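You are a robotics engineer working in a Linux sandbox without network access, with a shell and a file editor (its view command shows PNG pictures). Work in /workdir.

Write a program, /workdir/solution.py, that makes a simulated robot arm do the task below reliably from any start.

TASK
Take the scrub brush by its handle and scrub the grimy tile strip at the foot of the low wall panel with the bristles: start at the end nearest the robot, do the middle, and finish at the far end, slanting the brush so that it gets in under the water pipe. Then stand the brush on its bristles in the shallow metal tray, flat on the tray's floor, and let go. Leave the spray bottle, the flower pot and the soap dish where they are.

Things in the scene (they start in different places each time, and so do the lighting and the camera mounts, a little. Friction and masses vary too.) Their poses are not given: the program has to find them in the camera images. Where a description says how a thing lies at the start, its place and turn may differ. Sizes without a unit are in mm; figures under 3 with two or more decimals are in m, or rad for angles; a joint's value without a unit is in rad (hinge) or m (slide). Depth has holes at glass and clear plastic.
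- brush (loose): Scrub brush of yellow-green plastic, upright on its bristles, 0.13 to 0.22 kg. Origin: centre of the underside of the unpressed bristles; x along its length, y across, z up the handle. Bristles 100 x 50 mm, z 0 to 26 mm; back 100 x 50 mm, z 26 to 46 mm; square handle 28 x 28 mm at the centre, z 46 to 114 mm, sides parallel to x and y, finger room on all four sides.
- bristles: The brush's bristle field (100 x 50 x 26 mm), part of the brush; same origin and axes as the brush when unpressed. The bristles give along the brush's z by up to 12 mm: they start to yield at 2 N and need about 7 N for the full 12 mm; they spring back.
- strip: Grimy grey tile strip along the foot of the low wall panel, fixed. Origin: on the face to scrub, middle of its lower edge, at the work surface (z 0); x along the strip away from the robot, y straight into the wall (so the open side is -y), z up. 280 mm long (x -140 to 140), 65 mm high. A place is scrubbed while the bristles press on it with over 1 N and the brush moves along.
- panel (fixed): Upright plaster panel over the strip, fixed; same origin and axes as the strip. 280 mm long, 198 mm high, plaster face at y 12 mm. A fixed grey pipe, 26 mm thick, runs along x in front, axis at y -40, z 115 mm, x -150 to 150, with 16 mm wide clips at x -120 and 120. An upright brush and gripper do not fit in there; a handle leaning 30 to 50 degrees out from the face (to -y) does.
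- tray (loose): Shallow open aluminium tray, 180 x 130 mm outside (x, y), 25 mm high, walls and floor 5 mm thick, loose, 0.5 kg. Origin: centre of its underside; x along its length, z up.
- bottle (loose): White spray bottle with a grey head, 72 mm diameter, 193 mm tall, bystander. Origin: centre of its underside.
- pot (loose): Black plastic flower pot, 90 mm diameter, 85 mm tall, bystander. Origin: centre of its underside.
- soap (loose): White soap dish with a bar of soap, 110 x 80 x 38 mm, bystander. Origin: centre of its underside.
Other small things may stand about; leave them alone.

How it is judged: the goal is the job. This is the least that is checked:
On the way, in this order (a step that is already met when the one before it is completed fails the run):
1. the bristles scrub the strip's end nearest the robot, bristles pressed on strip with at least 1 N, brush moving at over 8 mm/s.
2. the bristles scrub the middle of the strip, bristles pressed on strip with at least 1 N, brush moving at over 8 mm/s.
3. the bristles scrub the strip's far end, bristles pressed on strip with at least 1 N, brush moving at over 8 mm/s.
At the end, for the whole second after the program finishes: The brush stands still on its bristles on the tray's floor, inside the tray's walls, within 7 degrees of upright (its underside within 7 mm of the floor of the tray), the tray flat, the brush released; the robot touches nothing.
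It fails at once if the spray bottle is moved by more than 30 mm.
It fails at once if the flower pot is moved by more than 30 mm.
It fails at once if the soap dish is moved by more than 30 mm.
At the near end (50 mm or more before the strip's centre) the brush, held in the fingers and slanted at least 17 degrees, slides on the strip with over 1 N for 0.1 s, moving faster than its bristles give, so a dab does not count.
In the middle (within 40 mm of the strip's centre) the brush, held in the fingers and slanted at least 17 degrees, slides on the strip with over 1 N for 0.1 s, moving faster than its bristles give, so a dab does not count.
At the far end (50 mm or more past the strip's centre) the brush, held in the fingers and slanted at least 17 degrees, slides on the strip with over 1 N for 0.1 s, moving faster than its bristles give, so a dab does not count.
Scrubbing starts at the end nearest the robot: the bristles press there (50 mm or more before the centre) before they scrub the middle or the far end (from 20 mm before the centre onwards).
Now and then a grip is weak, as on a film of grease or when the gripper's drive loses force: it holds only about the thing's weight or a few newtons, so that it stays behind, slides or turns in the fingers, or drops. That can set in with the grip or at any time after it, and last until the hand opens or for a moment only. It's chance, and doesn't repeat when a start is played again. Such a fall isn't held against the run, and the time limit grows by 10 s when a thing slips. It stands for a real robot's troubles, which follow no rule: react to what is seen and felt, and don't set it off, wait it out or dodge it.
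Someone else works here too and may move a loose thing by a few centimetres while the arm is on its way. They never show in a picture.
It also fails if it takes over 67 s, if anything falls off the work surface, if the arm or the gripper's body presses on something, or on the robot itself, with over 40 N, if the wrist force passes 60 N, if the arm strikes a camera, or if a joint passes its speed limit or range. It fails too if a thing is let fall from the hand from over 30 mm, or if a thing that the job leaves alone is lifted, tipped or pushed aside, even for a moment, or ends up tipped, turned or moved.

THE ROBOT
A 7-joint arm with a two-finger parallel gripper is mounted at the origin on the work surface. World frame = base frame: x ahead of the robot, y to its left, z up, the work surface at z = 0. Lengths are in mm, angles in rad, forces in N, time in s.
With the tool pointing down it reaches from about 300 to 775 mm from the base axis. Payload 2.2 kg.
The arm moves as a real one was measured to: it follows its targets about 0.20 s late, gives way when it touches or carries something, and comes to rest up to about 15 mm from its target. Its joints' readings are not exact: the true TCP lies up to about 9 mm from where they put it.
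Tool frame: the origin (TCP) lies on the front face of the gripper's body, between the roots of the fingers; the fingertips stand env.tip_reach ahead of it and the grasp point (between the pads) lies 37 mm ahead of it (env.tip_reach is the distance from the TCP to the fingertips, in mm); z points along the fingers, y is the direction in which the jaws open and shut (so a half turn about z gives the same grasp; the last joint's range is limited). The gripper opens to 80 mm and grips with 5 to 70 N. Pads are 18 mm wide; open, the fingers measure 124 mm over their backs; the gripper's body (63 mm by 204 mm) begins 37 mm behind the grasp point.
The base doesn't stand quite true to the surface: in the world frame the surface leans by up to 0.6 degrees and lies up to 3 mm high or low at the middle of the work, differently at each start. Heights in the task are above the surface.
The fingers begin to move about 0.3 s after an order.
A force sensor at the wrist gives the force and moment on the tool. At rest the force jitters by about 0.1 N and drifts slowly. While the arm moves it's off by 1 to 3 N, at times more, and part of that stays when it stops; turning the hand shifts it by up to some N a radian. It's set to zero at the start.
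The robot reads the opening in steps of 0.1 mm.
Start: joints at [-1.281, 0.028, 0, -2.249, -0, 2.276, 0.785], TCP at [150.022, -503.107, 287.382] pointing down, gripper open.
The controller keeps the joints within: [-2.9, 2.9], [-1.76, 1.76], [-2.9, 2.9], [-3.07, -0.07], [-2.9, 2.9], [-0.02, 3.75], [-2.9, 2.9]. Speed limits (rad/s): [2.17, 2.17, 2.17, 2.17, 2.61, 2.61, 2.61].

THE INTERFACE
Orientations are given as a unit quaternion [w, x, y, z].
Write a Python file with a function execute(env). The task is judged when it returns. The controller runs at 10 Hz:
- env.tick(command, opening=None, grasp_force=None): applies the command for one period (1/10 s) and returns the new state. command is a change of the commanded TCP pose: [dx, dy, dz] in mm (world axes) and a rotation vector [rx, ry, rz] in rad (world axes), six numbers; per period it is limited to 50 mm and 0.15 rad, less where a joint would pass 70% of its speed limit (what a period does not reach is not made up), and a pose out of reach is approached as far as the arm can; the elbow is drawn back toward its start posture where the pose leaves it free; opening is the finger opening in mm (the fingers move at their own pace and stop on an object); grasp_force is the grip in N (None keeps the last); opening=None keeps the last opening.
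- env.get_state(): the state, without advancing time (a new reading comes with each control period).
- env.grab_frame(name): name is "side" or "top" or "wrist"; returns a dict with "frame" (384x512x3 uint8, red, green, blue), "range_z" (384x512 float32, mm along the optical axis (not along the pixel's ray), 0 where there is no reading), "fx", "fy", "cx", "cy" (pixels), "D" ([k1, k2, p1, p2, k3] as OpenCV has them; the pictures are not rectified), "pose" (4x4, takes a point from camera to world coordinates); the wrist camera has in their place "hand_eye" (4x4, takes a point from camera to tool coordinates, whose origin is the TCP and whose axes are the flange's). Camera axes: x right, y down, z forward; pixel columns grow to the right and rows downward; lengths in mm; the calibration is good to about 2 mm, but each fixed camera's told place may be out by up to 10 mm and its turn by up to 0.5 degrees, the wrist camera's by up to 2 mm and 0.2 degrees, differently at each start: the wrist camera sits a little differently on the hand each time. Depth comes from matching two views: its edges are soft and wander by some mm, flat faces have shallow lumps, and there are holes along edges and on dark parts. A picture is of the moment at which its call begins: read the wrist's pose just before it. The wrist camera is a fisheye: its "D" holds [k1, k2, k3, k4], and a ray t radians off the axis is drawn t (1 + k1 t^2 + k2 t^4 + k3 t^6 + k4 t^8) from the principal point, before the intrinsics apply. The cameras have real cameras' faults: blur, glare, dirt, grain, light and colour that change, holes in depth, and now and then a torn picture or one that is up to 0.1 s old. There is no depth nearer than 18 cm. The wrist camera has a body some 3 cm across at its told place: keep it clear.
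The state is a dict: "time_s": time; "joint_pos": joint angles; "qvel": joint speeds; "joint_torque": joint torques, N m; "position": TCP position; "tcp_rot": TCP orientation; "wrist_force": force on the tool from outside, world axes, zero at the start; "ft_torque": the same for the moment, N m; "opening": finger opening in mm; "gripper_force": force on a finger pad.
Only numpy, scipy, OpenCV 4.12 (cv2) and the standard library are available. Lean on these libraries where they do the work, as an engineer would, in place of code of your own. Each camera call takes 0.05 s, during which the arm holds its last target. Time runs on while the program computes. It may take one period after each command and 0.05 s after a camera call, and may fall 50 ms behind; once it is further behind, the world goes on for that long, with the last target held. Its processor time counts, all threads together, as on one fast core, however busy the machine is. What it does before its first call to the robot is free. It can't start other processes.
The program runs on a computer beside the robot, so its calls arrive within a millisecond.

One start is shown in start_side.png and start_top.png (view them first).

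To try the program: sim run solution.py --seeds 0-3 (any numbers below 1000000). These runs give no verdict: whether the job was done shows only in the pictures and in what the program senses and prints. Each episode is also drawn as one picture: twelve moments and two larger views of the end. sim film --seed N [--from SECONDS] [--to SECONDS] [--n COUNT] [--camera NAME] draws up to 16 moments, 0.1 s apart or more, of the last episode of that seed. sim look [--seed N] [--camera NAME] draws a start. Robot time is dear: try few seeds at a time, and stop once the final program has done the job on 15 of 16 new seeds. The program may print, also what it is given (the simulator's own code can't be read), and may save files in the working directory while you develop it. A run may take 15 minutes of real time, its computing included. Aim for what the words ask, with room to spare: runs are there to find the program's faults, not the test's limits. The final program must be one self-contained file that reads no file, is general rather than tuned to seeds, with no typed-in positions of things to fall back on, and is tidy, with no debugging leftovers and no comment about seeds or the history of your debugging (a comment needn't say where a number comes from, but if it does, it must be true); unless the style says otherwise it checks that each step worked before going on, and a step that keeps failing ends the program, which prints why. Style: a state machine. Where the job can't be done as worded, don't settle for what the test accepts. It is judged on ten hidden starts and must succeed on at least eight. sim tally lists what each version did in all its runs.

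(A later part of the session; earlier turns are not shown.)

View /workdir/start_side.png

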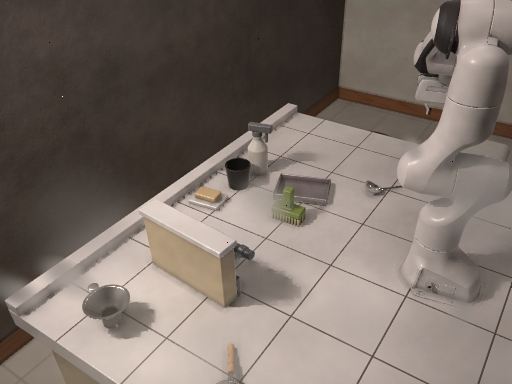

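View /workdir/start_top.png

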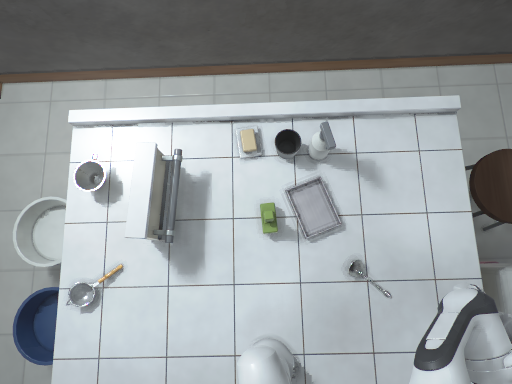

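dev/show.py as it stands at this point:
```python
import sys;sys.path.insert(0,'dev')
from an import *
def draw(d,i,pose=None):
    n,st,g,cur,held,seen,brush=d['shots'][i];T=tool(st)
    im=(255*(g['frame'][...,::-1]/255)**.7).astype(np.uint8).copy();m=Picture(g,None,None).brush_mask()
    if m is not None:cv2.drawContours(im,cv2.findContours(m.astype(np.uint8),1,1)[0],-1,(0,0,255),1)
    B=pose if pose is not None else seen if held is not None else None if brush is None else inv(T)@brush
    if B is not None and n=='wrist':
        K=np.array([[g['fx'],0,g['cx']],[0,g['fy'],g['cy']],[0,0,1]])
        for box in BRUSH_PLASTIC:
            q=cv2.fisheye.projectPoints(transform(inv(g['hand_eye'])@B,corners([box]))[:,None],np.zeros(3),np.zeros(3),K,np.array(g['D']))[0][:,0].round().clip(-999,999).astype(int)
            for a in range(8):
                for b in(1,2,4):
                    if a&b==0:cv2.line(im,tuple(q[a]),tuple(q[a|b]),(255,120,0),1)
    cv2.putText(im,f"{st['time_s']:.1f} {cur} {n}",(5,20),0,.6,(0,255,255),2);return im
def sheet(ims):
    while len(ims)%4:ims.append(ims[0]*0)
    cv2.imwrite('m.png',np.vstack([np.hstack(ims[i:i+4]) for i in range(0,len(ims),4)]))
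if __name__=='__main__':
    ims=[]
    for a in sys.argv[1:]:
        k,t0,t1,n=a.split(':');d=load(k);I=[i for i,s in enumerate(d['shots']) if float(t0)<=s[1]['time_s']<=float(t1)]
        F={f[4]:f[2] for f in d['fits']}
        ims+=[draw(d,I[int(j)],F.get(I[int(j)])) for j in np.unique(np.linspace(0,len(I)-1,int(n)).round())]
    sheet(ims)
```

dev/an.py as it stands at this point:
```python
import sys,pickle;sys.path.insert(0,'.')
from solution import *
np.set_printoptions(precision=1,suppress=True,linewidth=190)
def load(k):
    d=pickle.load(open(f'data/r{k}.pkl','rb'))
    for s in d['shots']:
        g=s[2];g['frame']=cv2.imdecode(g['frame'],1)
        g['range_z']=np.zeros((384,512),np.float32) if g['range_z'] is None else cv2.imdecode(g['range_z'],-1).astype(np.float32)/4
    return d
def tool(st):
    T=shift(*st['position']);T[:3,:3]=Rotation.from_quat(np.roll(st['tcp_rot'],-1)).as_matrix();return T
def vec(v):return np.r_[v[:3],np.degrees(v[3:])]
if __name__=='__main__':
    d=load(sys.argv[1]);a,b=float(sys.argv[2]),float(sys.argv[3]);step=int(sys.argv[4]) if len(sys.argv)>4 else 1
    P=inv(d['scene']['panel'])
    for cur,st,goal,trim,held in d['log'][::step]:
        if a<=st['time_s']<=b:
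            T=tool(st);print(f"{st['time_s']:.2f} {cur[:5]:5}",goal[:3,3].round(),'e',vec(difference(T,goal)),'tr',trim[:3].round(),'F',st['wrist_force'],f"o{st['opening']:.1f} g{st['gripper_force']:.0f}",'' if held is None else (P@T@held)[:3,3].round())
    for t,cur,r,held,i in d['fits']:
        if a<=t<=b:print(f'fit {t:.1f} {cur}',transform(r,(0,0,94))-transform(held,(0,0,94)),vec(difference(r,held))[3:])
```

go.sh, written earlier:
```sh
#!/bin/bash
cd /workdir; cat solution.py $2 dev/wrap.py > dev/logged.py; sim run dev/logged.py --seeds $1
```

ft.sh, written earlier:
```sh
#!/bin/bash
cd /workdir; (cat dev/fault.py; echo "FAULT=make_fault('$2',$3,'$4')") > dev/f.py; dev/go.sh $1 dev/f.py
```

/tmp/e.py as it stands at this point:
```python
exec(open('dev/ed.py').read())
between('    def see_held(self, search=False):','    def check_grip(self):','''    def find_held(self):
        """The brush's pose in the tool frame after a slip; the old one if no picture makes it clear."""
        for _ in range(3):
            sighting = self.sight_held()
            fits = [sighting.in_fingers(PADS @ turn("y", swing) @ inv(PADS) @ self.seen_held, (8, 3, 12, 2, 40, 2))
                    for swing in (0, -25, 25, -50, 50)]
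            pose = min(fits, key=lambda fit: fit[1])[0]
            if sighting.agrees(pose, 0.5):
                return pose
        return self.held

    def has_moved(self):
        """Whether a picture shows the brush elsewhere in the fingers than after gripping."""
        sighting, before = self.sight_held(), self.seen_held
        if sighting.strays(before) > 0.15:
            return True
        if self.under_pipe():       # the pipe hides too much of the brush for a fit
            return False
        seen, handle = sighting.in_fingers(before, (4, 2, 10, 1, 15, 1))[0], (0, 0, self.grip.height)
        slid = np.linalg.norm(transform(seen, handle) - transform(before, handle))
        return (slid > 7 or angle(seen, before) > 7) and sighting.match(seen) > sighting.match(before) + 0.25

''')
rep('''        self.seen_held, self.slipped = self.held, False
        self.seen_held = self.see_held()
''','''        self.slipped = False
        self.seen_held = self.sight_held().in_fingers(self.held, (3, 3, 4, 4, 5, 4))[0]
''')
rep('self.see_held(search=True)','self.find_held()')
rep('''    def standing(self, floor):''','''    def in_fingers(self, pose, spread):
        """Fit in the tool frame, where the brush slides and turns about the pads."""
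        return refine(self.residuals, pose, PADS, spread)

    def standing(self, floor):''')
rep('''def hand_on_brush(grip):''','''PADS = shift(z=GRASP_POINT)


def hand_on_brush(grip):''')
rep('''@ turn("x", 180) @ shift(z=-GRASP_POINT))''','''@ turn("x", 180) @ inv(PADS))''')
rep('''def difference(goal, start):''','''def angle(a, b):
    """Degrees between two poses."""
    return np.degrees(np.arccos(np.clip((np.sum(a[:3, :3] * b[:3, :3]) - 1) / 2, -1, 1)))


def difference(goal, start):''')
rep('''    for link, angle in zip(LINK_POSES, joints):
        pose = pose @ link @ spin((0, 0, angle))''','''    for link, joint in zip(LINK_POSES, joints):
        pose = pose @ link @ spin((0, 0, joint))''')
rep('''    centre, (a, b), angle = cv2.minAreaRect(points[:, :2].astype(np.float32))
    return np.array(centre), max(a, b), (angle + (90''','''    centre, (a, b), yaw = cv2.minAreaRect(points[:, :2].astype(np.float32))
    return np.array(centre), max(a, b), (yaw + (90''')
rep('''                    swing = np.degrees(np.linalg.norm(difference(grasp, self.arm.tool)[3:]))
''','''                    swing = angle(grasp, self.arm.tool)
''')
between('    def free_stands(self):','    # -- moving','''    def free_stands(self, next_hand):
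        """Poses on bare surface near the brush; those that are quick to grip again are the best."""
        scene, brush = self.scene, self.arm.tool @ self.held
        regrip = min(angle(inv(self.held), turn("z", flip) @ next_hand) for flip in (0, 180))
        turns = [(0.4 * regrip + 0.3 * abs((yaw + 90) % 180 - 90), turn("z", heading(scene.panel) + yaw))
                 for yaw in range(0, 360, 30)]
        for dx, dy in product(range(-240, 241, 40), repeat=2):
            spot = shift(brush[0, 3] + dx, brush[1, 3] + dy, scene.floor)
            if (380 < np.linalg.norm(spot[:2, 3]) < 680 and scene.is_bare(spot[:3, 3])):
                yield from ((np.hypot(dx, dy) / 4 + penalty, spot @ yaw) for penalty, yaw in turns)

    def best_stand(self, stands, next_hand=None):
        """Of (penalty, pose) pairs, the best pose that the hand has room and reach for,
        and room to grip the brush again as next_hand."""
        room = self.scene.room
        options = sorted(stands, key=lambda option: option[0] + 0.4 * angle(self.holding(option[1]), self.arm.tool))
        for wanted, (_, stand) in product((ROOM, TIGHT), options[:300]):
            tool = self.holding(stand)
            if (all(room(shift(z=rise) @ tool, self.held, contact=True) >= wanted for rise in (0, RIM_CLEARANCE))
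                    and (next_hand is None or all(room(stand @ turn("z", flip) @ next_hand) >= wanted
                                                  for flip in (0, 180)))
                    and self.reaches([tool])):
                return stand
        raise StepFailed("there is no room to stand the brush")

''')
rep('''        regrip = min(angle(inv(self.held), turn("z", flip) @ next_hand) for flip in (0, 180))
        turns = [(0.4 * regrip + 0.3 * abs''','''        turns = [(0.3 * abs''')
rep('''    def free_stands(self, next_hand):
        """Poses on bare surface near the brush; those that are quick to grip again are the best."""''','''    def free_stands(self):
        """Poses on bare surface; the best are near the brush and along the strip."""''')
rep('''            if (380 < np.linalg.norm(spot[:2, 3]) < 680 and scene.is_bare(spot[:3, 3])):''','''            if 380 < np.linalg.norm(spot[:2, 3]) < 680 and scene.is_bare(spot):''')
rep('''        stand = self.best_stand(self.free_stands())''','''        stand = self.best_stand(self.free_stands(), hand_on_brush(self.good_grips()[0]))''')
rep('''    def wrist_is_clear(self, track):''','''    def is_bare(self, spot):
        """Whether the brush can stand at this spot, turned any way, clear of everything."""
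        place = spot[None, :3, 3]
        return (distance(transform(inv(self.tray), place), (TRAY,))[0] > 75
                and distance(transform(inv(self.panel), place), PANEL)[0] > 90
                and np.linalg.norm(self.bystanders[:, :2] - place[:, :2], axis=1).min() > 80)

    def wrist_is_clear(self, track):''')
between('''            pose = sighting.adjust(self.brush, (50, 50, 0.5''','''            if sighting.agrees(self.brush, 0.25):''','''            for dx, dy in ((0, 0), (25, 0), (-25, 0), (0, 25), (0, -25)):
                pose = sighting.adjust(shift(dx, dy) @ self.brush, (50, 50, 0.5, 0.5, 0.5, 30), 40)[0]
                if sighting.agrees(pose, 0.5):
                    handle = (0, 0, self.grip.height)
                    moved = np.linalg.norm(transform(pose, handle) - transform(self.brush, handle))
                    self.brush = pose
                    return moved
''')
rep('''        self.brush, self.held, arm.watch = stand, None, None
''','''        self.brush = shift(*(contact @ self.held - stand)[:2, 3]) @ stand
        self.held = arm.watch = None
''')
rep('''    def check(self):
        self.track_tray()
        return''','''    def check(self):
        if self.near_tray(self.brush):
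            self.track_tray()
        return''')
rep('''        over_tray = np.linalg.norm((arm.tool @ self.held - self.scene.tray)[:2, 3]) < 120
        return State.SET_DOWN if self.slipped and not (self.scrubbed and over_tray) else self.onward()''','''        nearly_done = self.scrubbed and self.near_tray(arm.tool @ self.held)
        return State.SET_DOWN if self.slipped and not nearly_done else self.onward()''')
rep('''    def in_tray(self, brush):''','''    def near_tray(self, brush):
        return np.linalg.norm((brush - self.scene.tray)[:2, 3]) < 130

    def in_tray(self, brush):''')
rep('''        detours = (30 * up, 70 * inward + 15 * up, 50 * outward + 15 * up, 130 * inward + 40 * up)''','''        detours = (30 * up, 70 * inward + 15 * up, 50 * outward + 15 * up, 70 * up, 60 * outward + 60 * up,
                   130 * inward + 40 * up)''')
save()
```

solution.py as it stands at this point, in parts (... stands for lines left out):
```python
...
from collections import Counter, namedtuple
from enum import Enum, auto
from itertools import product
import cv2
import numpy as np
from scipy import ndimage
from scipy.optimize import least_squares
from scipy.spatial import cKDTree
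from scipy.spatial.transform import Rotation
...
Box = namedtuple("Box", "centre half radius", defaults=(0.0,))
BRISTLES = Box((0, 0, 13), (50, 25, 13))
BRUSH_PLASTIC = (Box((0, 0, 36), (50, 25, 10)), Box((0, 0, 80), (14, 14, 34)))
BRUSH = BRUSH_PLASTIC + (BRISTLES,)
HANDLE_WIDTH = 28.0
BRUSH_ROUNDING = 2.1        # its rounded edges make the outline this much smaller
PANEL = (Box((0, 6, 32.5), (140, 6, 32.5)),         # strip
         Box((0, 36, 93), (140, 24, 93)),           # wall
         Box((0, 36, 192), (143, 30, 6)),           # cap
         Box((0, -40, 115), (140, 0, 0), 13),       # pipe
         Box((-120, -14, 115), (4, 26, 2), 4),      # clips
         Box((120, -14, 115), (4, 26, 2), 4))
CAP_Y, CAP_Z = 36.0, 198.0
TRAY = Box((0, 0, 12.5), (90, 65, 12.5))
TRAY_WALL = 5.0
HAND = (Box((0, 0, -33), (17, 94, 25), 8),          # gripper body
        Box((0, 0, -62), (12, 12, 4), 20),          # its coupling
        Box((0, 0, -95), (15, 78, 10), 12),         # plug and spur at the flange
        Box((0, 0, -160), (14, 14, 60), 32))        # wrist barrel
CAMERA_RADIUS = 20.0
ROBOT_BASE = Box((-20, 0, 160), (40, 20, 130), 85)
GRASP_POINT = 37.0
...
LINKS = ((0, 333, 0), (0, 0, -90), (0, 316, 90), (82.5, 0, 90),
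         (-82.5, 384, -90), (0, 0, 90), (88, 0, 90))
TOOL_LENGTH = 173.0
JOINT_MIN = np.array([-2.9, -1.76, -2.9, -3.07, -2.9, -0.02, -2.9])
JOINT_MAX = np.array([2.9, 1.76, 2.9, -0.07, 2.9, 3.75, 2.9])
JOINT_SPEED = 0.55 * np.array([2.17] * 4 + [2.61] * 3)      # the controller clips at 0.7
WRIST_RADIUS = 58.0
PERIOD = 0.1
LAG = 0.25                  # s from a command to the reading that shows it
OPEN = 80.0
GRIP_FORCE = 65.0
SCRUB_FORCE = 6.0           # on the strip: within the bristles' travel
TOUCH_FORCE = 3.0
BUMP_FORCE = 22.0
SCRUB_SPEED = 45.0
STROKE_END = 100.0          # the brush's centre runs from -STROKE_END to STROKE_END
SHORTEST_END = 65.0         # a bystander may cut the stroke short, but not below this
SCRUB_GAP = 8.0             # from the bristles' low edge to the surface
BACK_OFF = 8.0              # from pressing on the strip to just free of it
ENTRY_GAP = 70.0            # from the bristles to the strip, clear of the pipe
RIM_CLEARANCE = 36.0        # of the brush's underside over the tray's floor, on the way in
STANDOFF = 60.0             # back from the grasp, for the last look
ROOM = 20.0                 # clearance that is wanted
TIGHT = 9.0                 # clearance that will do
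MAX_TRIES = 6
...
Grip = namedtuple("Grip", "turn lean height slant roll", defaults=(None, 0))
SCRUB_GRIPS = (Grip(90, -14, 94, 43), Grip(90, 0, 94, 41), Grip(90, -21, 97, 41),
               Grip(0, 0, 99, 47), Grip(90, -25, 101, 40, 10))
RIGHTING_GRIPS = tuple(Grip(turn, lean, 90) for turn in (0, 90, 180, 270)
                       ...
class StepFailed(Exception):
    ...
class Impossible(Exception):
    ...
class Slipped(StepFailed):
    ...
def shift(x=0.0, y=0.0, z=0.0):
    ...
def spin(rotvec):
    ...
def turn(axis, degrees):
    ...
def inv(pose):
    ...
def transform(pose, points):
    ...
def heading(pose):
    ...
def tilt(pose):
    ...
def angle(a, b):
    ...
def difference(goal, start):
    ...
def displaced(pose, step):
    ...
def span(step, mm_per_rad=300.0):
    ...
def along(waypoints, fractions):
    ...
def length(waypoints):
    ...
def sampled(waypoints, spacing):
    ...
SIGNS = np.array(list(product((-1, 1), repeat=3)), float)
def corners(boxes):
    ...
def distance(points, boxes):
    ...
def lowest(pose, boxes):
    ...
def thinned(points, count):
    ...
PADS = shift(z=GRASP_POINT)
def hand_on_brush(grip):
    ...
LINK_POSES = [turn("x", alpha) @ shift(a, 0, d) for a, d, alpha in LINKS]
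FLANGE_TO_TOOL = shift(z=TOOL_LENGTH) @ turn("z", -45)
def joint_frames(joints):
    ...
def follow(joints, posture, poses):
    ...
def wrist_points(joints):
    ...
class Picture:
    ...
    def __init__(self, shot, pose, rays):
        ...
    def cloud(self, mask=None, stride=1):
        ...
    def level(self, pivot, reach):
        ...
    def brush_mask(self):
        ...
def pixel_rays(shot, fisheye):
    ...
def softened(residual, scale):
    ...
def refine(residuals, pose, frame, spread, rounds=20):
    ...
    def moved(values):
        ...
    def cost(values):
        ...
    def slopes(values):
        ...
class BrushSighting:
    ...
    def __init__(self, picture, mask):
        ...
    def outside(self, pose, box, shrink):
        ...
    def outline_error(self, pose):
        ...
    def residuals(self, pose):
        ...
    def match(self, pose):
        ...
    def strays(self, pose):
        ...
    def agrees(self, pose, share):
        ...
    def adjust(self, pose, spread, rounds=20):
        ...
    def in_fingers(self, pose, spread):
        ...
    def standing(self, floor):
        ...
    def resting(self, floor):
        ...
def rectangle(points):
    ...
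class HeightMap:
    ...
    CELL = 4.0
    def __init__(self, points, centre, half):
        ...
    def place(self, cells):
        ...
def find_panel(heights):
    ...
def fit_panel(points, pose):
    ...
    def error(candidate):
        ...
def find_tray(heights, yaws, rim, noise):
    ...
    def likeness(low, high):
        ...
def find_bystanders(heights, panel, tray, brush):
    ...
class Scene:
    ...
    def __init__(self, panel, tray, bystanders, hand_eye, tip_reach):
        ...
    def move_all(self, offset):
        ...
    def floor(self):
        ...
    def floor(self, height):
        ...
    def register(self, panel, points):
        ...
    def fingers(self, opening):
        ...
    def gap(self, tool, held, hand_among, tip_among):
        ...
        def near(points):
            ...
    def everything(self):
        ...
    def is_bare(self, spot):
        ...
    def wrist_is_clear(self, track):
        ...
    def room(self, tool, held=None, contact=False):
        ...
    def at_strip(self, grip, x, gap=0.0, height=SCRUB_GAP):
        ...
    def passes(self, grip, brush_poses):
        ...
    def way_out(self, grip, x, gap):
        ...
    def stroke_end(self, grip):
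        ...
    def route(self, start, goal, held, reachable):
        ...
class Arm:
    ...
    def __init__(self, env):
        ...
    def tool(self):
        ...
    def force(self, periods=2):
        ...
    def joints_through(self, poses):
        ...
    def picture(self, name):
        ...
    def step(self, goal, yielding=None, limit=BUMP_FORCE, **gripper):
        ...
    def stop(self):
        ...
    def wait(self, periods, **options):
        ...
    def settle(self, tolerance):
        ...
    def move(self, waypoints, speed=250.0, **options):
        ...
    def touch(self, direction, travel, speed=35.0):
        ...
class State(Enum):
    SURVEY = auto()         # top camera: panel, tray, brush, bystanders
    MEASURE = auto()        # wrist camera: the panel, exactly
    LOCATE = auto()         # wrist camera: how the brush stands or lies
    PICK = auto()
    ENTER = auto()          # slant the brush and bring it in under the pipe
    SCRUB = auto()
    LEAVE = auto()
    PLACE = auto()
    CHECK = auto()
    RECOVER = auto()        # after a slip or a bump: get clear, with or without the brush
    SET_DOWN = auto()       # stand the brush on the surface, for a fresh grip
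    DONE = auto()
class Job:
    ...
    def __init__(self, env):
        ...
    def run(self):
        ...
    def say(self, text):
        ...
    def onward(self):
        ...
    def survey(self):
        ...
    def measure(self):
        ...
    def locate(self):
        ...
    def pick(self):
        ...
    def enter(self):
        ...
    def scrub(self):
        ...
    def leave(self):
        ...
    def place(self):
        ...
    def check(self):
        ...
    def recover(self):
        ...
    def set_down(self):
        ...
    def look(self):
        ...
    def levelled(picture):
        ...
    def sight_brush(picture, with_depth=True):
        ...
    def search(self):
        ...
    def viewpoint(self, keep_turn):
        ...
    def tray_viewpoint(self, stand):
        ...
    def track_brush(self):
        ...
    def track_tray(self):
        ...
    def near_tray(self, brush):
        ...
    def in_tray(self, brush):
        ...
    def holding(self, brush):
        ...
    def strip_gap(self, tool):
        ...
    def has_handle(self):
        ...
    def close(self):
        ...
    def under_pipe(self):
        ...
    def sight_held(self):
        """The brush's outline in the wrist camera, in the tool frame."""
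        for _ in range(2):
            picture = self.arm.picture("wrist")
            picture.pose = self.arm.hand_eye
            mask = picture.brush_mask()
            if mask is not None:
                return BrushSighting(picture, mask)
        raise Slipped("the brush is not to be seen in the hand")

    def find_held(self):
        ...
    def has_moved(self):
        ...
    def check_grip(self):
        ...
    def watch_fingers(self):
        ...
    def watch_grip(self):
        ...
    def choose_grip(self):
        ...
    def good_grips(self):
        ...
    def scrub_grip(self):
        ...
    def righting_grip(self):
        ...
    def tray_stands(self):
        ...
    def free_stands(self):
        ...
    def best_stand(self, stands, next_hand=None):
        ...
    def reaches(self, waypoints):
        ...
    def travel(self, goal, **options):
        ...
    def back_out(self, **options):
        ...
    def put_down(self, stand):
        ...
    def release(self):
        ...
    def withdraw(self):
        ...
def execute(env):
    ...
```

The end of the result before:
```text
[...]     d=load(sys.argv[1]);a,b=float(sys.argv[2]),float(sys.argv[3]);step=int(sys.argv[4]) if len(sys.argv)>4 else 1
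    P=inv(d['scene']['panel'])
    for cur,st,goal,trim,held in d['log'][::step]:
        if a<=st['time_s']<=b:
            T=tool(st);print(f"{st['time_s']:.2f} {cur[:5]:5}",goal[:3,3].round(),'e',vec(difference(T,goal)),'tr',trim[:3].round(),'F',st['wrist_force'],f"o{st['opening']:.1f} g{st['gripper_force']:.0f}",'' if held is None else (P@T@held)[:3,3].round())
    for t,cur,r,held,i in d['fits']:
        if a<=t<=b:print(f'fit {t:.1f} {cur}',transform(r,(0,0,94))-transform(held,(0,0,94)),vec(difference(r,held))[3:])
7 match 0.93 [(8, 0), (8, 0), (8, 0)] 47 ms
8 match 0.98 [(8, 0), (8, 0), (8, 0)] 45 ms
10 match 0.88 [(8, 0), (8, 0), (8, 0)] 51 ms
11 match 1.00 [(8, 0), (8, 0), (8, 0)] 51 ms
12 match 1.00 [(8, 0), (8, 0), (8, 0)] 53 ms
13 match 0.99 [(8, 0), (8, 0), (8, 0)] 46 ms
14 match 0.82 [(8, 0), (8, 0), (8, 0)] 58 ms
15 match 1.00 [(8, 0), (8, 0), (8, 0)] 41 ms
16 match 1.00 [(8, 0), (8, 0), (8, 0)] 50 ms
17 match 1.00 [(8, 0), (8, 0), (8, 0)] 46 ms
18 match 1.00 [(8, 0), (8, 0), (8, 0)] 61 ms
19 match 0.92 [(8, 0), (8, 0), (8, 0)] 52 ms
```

```bash
cd /workdir && dev/ft.sh 30 scrub 20 drop 2>&1 | tail -45; dev/ft.sh 33 enter 12 drop 2>&1 | tail -45
```

```text
seed 30: ran (74.95 s, 1.2 s of it while the program computed)
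  peaks (forces smoothed over 0.04 s; joint_speed as a share of its limit): {'wrist_N': 7.4, 'joint_speed': 0.49}
  printed:
      0.0 s  SURVEY
      0.5 s  MEASURE
      3.7 s  LOCATE
      3.8 s  PICK
      8.8 s  ENTER
     10.8 s  ENTER failed: the brush has slid or turned in the fingers
     10.8 s  RECOVER
     11.0 s  SET_DOWN
     15.2 s  PICK
     19.6 s  ENTER
     26.1 s  SCRUB
       FAULT drop 28.2
     28.9 s  SCRUB failed: the brush has lost the strip
     28.9 s  RECOVER
     29.7 s  RECOVER failed: the brush has left the fingers
     29.7 s  RECOVER
     30.8 s  LOCATE
     32.4 s  PICK
     38.2 s  SET_DOWN
     44.8 s  PICK
     49.7 s  ENTER
     56.3 s  SCRUB
     61.8 s  the brush's centre went from -100 to 97 mm, pressing with 6.1 N
     61.8 s  LEAVE
     63.6 s  PLACE
     72.1 s  LOCATE
     73.2 s  CHECK
     73.3 s  Done: the strip is scrubbed and the brush stands in the tray.
    saved 20 Grip(turn=90, lean=-14, height=94, slant=43, roll=0) [(0, 100), (1, 100), (2, 100), (3, 100), (4, 100)]
    brush in tray [ 4.9 -3.8  4.7] 0 0.0
seed 30 drawn, picture: /workdir/pics/film_45_30.png
1 run
seed 33: ran (60.62 s, 3.12 s of it while the program computed)
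  peaks (forces smoothed over 0.04 s; joint_speed as a share of its limit): {'wrist_N': 6.99, 'joint_speed': 0.5}; upsets: ['brush was moved 18 mm at 6.0 s']
  printed:
      0.0 s  SURVEY
      0.6 s  MEASURE
      4.3 s  LOCATE
      4.5 s  PICK
     10.9 s  ENTER
       FAULT drop 12.2
     12.9 s  ENTER failed: the brush has slid or turned in the fingers
     12.9 s  RECOVER
     13.2 s  SET_DOWN
     13.2 s  SET_DOWN failed: there is no room to stand the brush
     13.2 s  RECOVER
     14.3 s  SET_DOWN
     14.3 s  SET_DOWN failed: there is no room to stand the brush
     14.3 s  RECOVER
     15.2 s  SET_DOWN
     15.2 s  SET_DOWN failed: there is no room to stand the brush
     15.2 s  RECOVER
     16.8 s  LOCATE
     18.5 s  PICK
     24.3 s  SET_DOWN
     30.3 s  PICK
     35.6 s  ENTER
     42.2 s  SCRUB
     47.7 s  the brush's centre went from -99 to 98 mm, pressing with 6.3 N
     47.7 s  LEAVE
     49.5 s  PLACE
     57.7 s  LOCATE
     59.0 s  CHECK
     59.0 s  Done: the strip is scrubbed and the brush stands in the tray.
    saved 21 Grip(turn=90, lean=-14, height=94, slant=43, roll=0) [(0, 100), (1, 100), (2, 100), (3, 80), (4, 100)]
    brush in tray [-1.5  0.3  5.3] 0 0.0
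seed 33 drawn, picture: /workdir/pics/film_46_33.png
1 run
```

```bash
cd /workdir && export OMP_NUM_THREADS=1 OPENBLAS_NUM_THREADS=1 && python dev/show.py 20:8:11.5:8 21:12:16:8 && python dev/an.py 21 12 17 2 | cut -c1-170
```

View /workdir/m.png

```text
12.03 enter [507. 147. 141.] e [ 8.3 -4.9 -1.8 -3.4  1.6  0.8] tr [-3. -3.  7.] F [ 0.1 -0.5 -2.3] o27.6 g65 [ -61. -166.   16.]
12.22 enter [493. 165. 136.] e [ 8.2 -6.7  0.3 -3.4  1.5  1. ] tr [-3. -5.  8.] F [-0.2  0.5 -1.8] o27.6 g65 [ -77. -136.   20.]
12.47 enter [482. 178. 133.] e [ 3.6 -5.1  0.8 -2.1  1.1  1. ] tr [-2. -6.  8.] F [-0.  -0.3 -2.2] o27.6 g65 [ -92. -110.   24.]
12.68 enter [476. 185. 131.] e [ 4.4 -6.5  2.8 -2.1  0.7  0.9] tr [-1. -7.  9.] F [-0.1 -0.4 -0.6] o27.6 g65 [ -97. -100.   28.]
12.88 enter [475. 186. 131.] e [ 4.  -5.1  3.7 -1.4  0.2  0.6] tr [-2. -6.  8.] F [ 0.3 -0.2  0.3] o27.6 g65 [-97. -96.  30.]
13.18 recov [479. 181. 135.] e [-0.2 -0.2  0.2  0.2 -0.2 -0.2] tr [-2. -6.  8.] F [ 0.4 -0.3 -0.4] o27.6 g65 [-96. -95.  30.]
14.27 recov [479. 181. 135.] e [ 2.7 -3.9  3.1 -0.2 -0.4 -0.4] tr [-2. -5.  7.] F [ 0.  -0.5 -0.3] o27.6 g65 [ -89. -100.  202.]
15.20 recov [482. 177. 138.] e [ 0.2 -0.5  0.2 -0.1 -0.1 -0. ] tr [-2. -5.  7.] F [-0.4 -0.3 -0.3] o27.6 g65 [ -89. -165.  226.]
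15.91 recov [482. 177. 138.] e [ 2.  -3.3  2.  -0.2 -0.3 -0.3] tr [-3. -4.  6.] F [-0.1 -0.4 -0.2] o0.5 g0 [ -87. -166.  227.]
16.11 recov [482. 176. 140.] e [ 2.1 -2.3 -0.1 -0.3 -0.3 -0.3] tr [-3. -3.  6.] F [-0.4 -0.1 -0.6] o0.5 g0 
16.31 recov [481. 168. 154.] e [ 4.   2.6 -9.4 -0.4 -0.7 -0.3] tr [-4. -2.  5.] F [ 0.1 -0.6 -0.7] o0.5 g0 
16.51 recov [480. 157. 175.] e [  6.1   4.9 -13.5   0.   -0.9  -0.3] tr [-5. -2.  5.] F [ 0.1 -0.7 -1.1] o0.5 g0 
16.71 recov [479. 150. 189.] e [ 6.   2.9 -8.4  0.3 -1.2  0.2] tr [-7. -1.  4.] F [ 0.8 -0.2  0.6] o0.5 g0 
16.91 locat [479. 149. 191.] e [ 2.2 -0.4 -0.8  0.2 -1.1  0.3] tr [-9.  0.  4.] F [-0.6 -0.5  0.2] o0.5 g0
```

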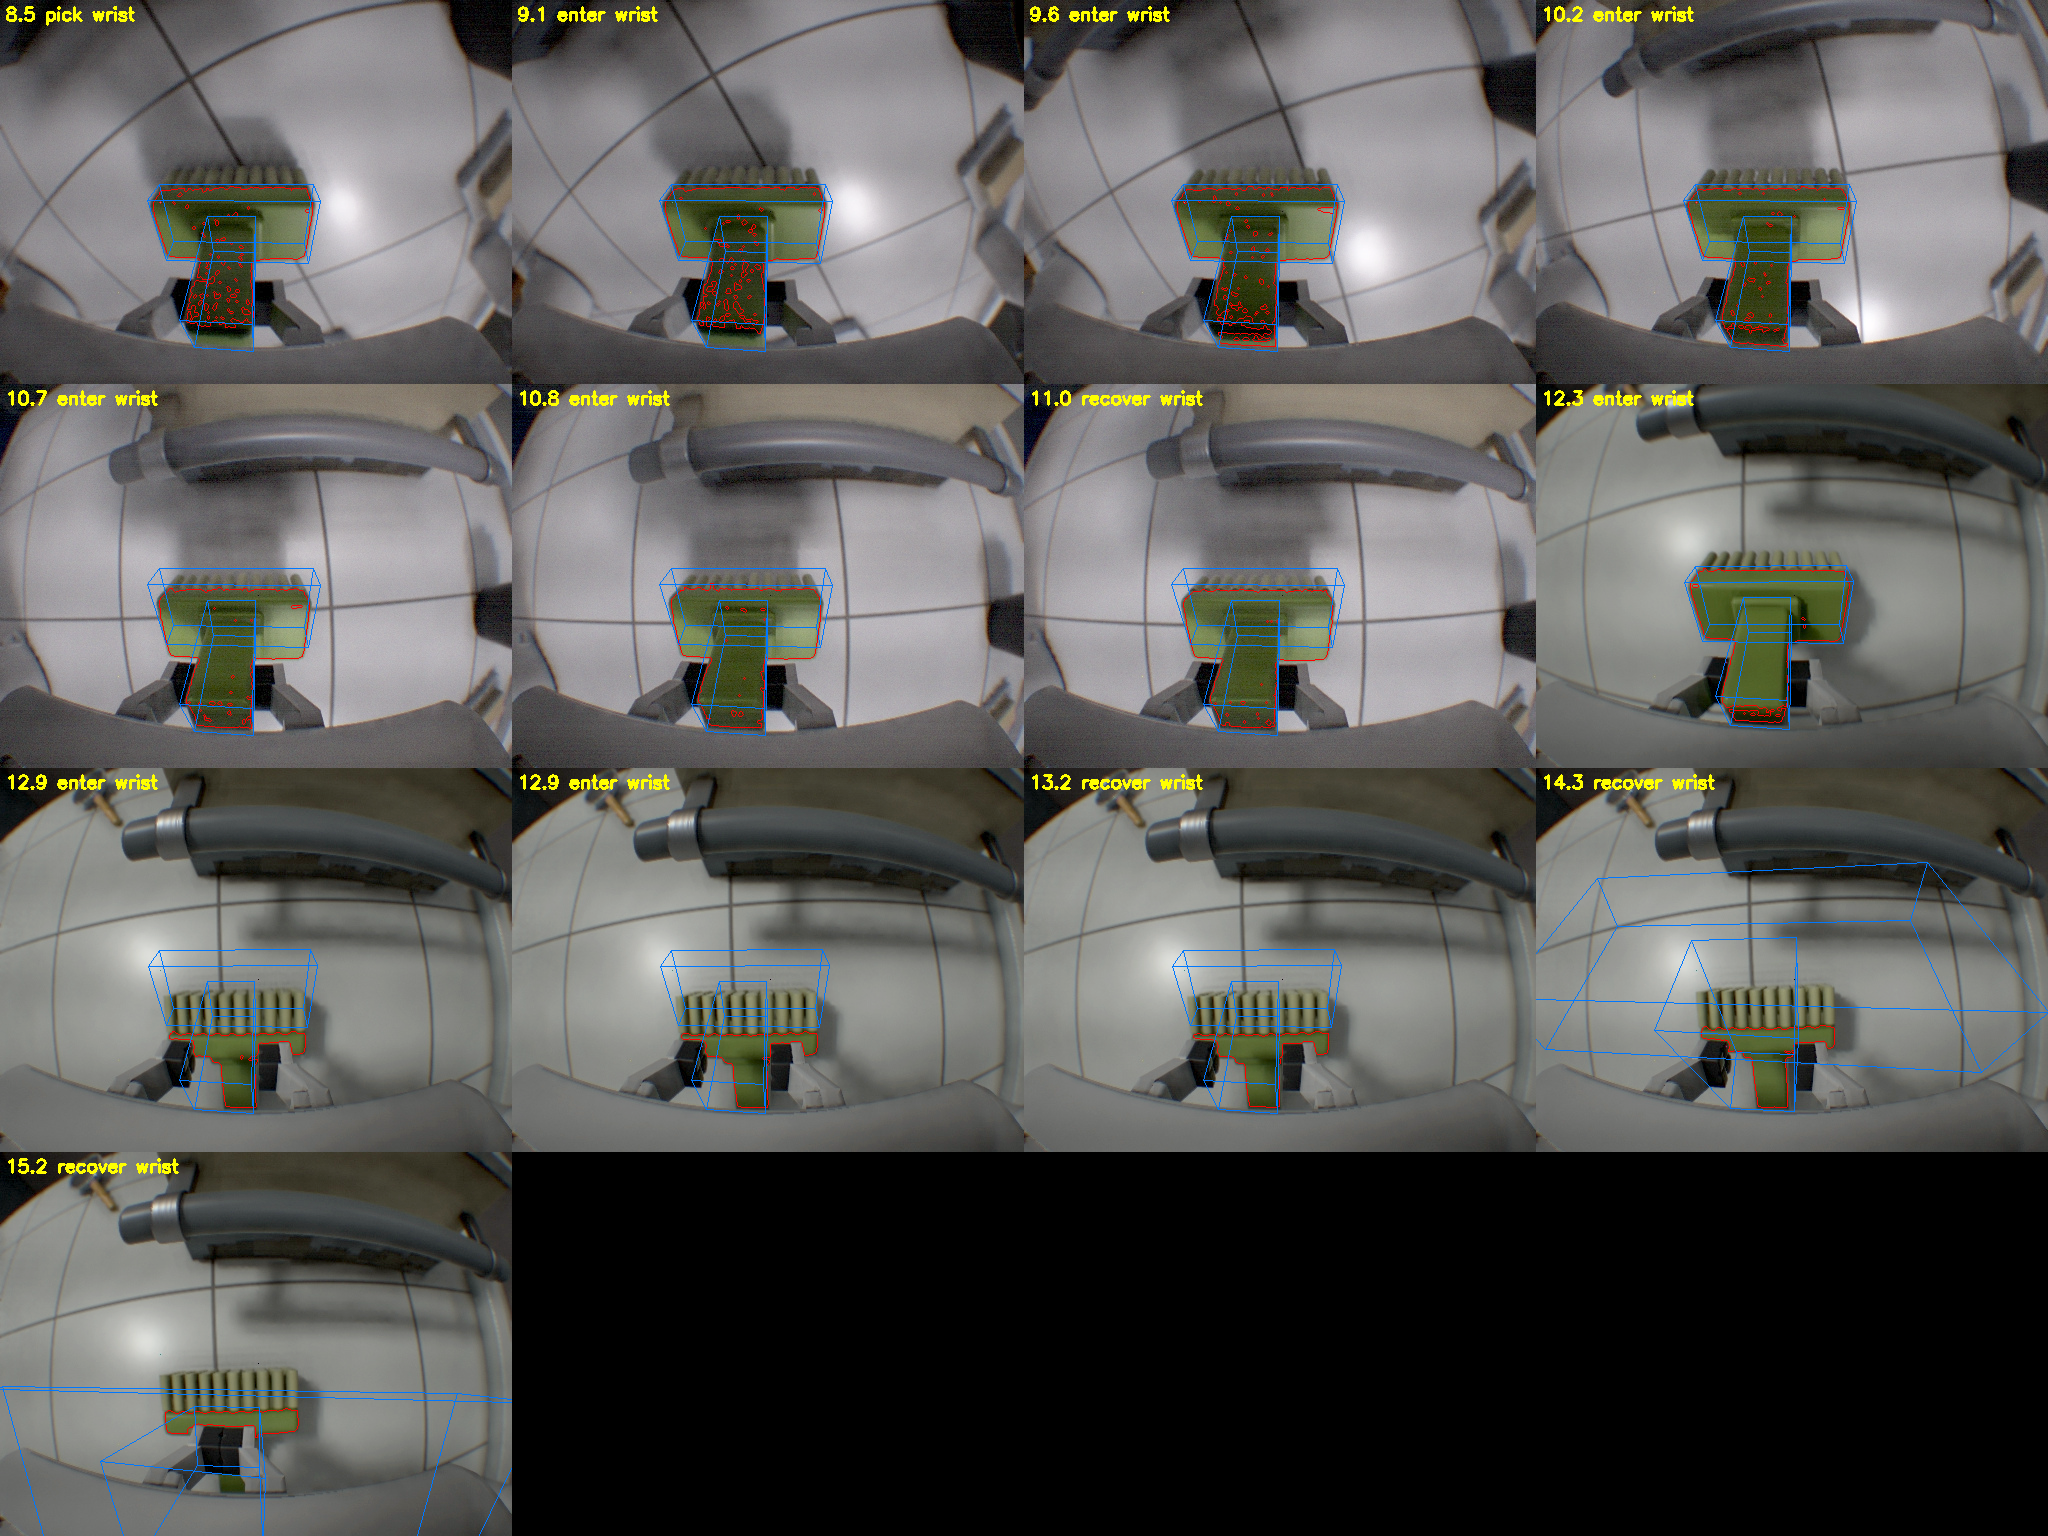

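```bash
cd /workdir && cat > /tmp/e.py <<'E'
exec(open('dev/ed.py').read())
rep('''        for _ in range(3):
            sighting = self.sight_held()
            fits =''','''        for _ in range(2):
            sighting = self.sight_held()
            fits =''')
rep('''            if sighting.agrees(pose, 0.5):
                return pose
        return self.held''','''            between_pads = distance(transform(inv(pose), [PADS[:3, 3]]), BRUSH_PLASTIC)[0] < 6
            if sighting.agrees(pose, 0.5) and between_pads and angle(inv(pose), hand_on_brush(self.grip)) < 70:
                return pose
        return self.held''')
save()
E
python /tmp/e.py; dev/ft.sh 35 place 9 drop 2>&1 | tail -45;  dev/go.sh 108 2>&1 | tail -30
```

```text
seed 35: ran (40.58 s, 1.98 s of it while the program computed)
  peaks (forces smoothed over 0.04 s; joint_speed as a share of its limit): {'wrist_N': 6.41, 'joint_speed': 0.44}; upsets: ['brush was moved 22 mm at 2.2 s']
  printed:
      0.0 s  SURVEY
      0.6 s  MEASURE
      4.1 s  LOCATE
      4.1 s  PICK
     10.5 s  ENTER
     17.0 s  SCRUB
     22.5 s  the brush's centre went from -101 to 99 mm, pressing with 5.8 N
     22.5 s  LEAVE
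     25.2 s  PLACE
       FAULT drop 26.4
     27.1 s  PLACE failed: the brush has slid or turned in the fingers
     27.1 s  RECOVER
     27.5 s  SET_DOWN
     28.4 s  SET_DOWN failed: the brush has left the fingers
     28.4 s  RECOVER
     29.4 s  LOCATE
     29.4 s  CHECK
     29.4 s  PICK
     35.0 s  PLACE
     37.7 s  PLACE failed: there is no room to stand the brush
     37.7 s  RECOVER
     37.9 s  PLACE
     37.9 s  PLACE failed: there is no room to stand the brush
     37.9 s  RECOVER
     38.2 s  PLACE
     38.2 s  PLACE failed: there is no room to stand the brush
     38.2 s  RECOVER
     38.6 s  PLACE
     38.6 s  PLACE failed: there is no room to stand the brush
     38.6 s  RECOVER
     39.0 s  PLACE
     39.0 s  PLACE failed: there is no room to stand the brush
     39.0 s  Giving up: PLACE has failed 6 times.
    saved 22 Grip(turn=90, lean=-65, height=90, slant=None, roll=0) [(2, 100), (4, 100)]
    brush in tray [ -6.   13.4 132.1] 42 64.6
seed 35 drawn, picture: /workdir/pics/film_47_35.png
1 run
seed 108: ran (5.52 s, 0.52 s of it while the program computed)
  peaks (forces smoothed over 0.04 s; joint_speed as a share of its limit): {'wrist_N': 0.91, 'joint_speed': 0.27}
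  printed:
      0.0 s  SURVEY
      0.7 s  MEASURE
      4.2 s  Giving up: the brush cannot reach the strip's far end without touching what stands there.
    saved 23 None []
    brush in tray [ 45.7 284.8  -2.5] 2 0.0
seed 108 drawn, picture: /workdir/pics/film_48_108.png
1 run
```

View /workdir/pics/film_47_35.png

View /workdir/pics/film_48_108.png

```bash
cd /workdir && cat dev/t108.py dev/tight.py | head -80
```

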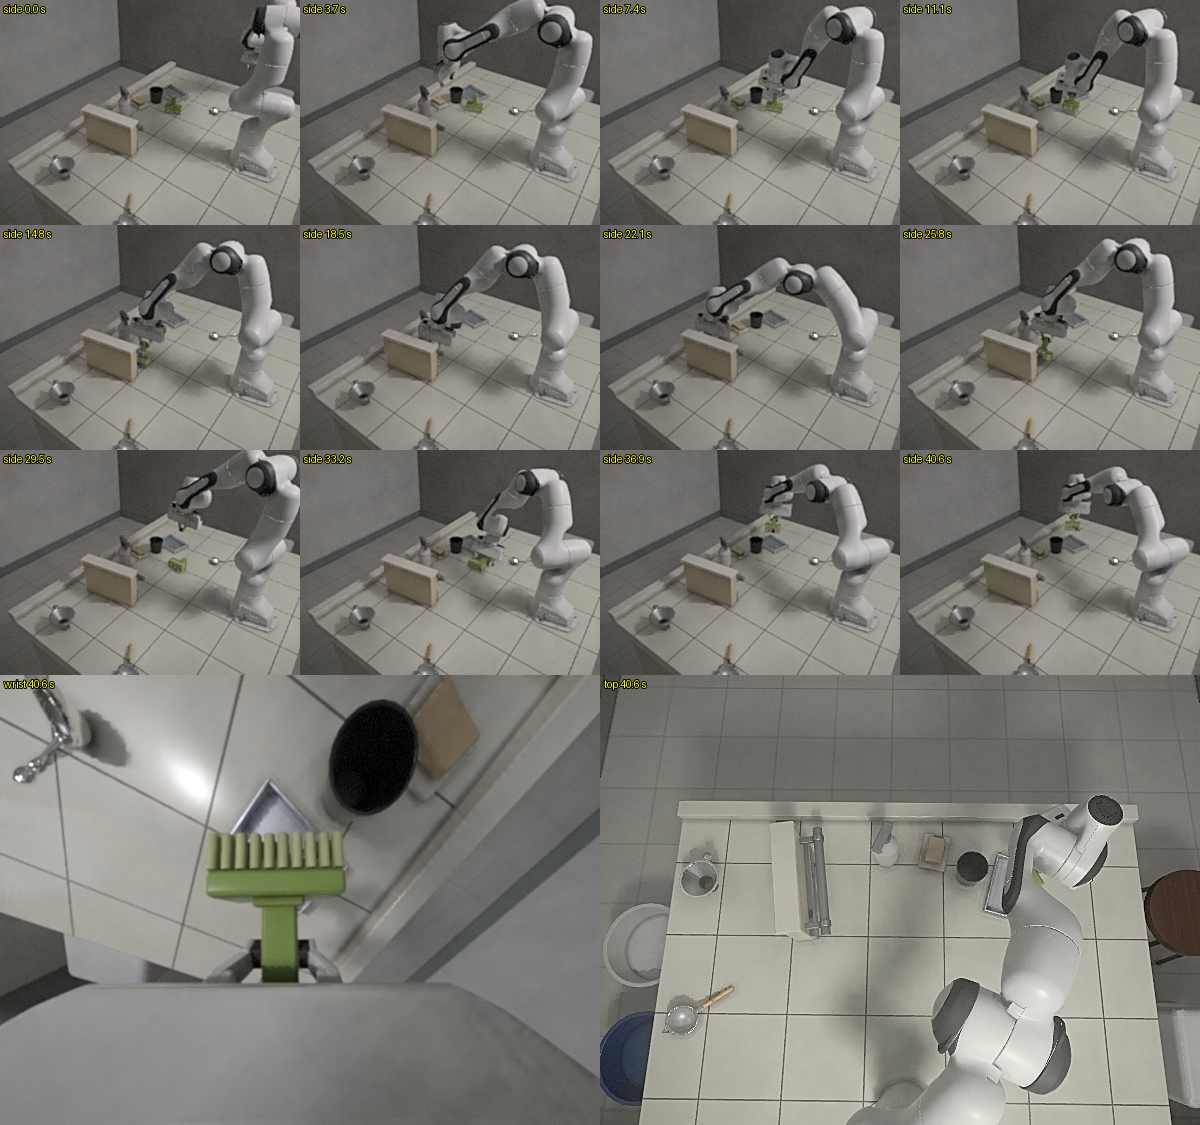

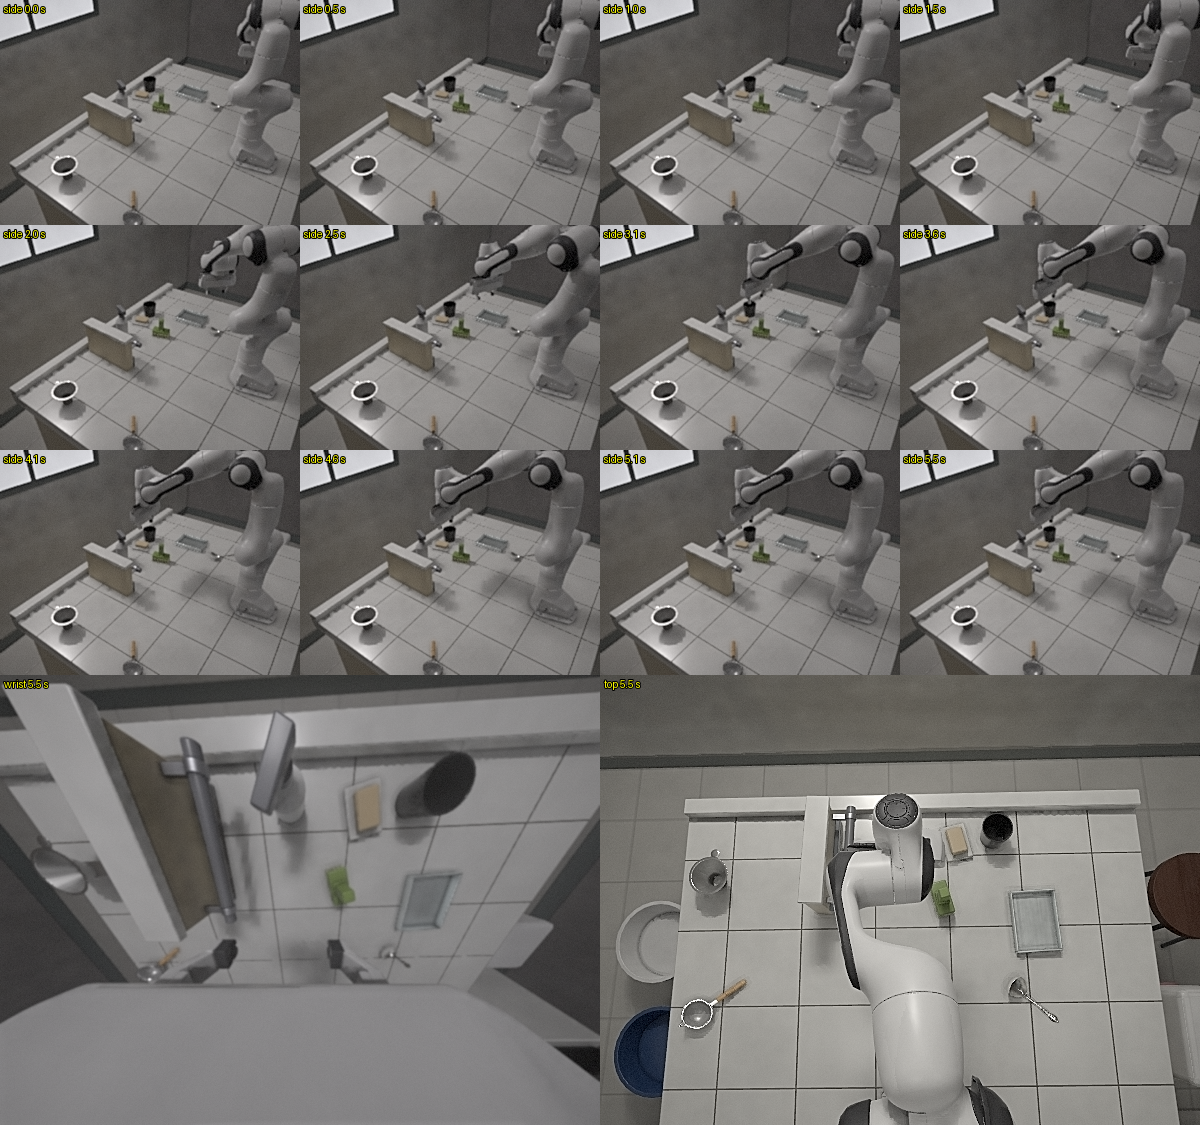

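```text
import sys;sys.path.insert(0,'dev')
from an import *
for k in (9,12):
    d=load(k);s=d['scene'];sc=Scene(s['panel'],s['tray'],s['bystanders'],[x for x in d['shots'] if x[0]=='wrist'][0][2]['hand_eye'],46.2);print(s['panel'][:3,3])
    g=SCRUB_GRIPS[4];h=hand_on_brush(g)
    for x in(0,30,50,65,80):
        T=sc.at_strip(g,x,12)@h;P=transform(inv(T),sc.bystanders);dd=np.array([distance(P,[b]) for b in sc.hand]);a,b=np.unravel_index(dd.argmin(),dd.shape)
        print(x,[round(sc.gap(sc.at_strip(g,x-bk,o)@h,inv(h),sc.bystanders,sc.bystanders)) for bk,o in((0,-2),(3,6))],'part',a,transform(inv(sc.panel),sc.bystanders[b]),b,len(P))
import sys;sys.path.insert(0,'dev')
from off import *
ims=[]
for s in (7,11,21,102,108,109,134,137,146,148,151,159,164,152):
    print(s,end='');j=Job(Env(pickle.load(open(f'data/s{s}.pkl','rb'))));j.survey();sc=j.scene
    b=transform(inv(sc.panel),sc.bystanders);hi=b[(b[:,2]>165)&(sc.bystanders[:,0]>300)]
    print('    panel',sc.panel[:2,3],round(heading(sc.panel)),'head',hi.min(0)[:2],hi.max(0)[:2],'brush',(inv(sc.panel)@j.brush)[:2,3],[int(sc.stroke_end(g) or 0) for g in SCRUB_GRIPS],"near brush",np.linalg.norm(sc.bystanders[:,:2]-j.brush[:2,3],axis=1).min().round())
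    im=np.zeros((400,400,3),np.uint8);im[::50]=50;im[:,::50]=50
    for pts in(b[np.argsort(b[:,2])],sc.panel_points,transform(inv(sc.panel)@j.brush,corners(BRUSH))):
        for p in pts:cv2.circle(im,(int(50-p[1]),int(250-p[0])),2,[int(x) for x in cv2.applyColorMap(np.uint8([[np.clip(p[2]*1.2,0,255)]]),cv2.COLORMAP_TURBO)[0,0]],-1)
    cv2.putText(im,str(s),(330,390),0,.8,(255,255,255),2);ims.append(im)
ims+=[im*0];cv2.imwrite('m.png',np.vstack([np.hstack(ims[r*5:r*5+5]) for r in range(3)]))
```

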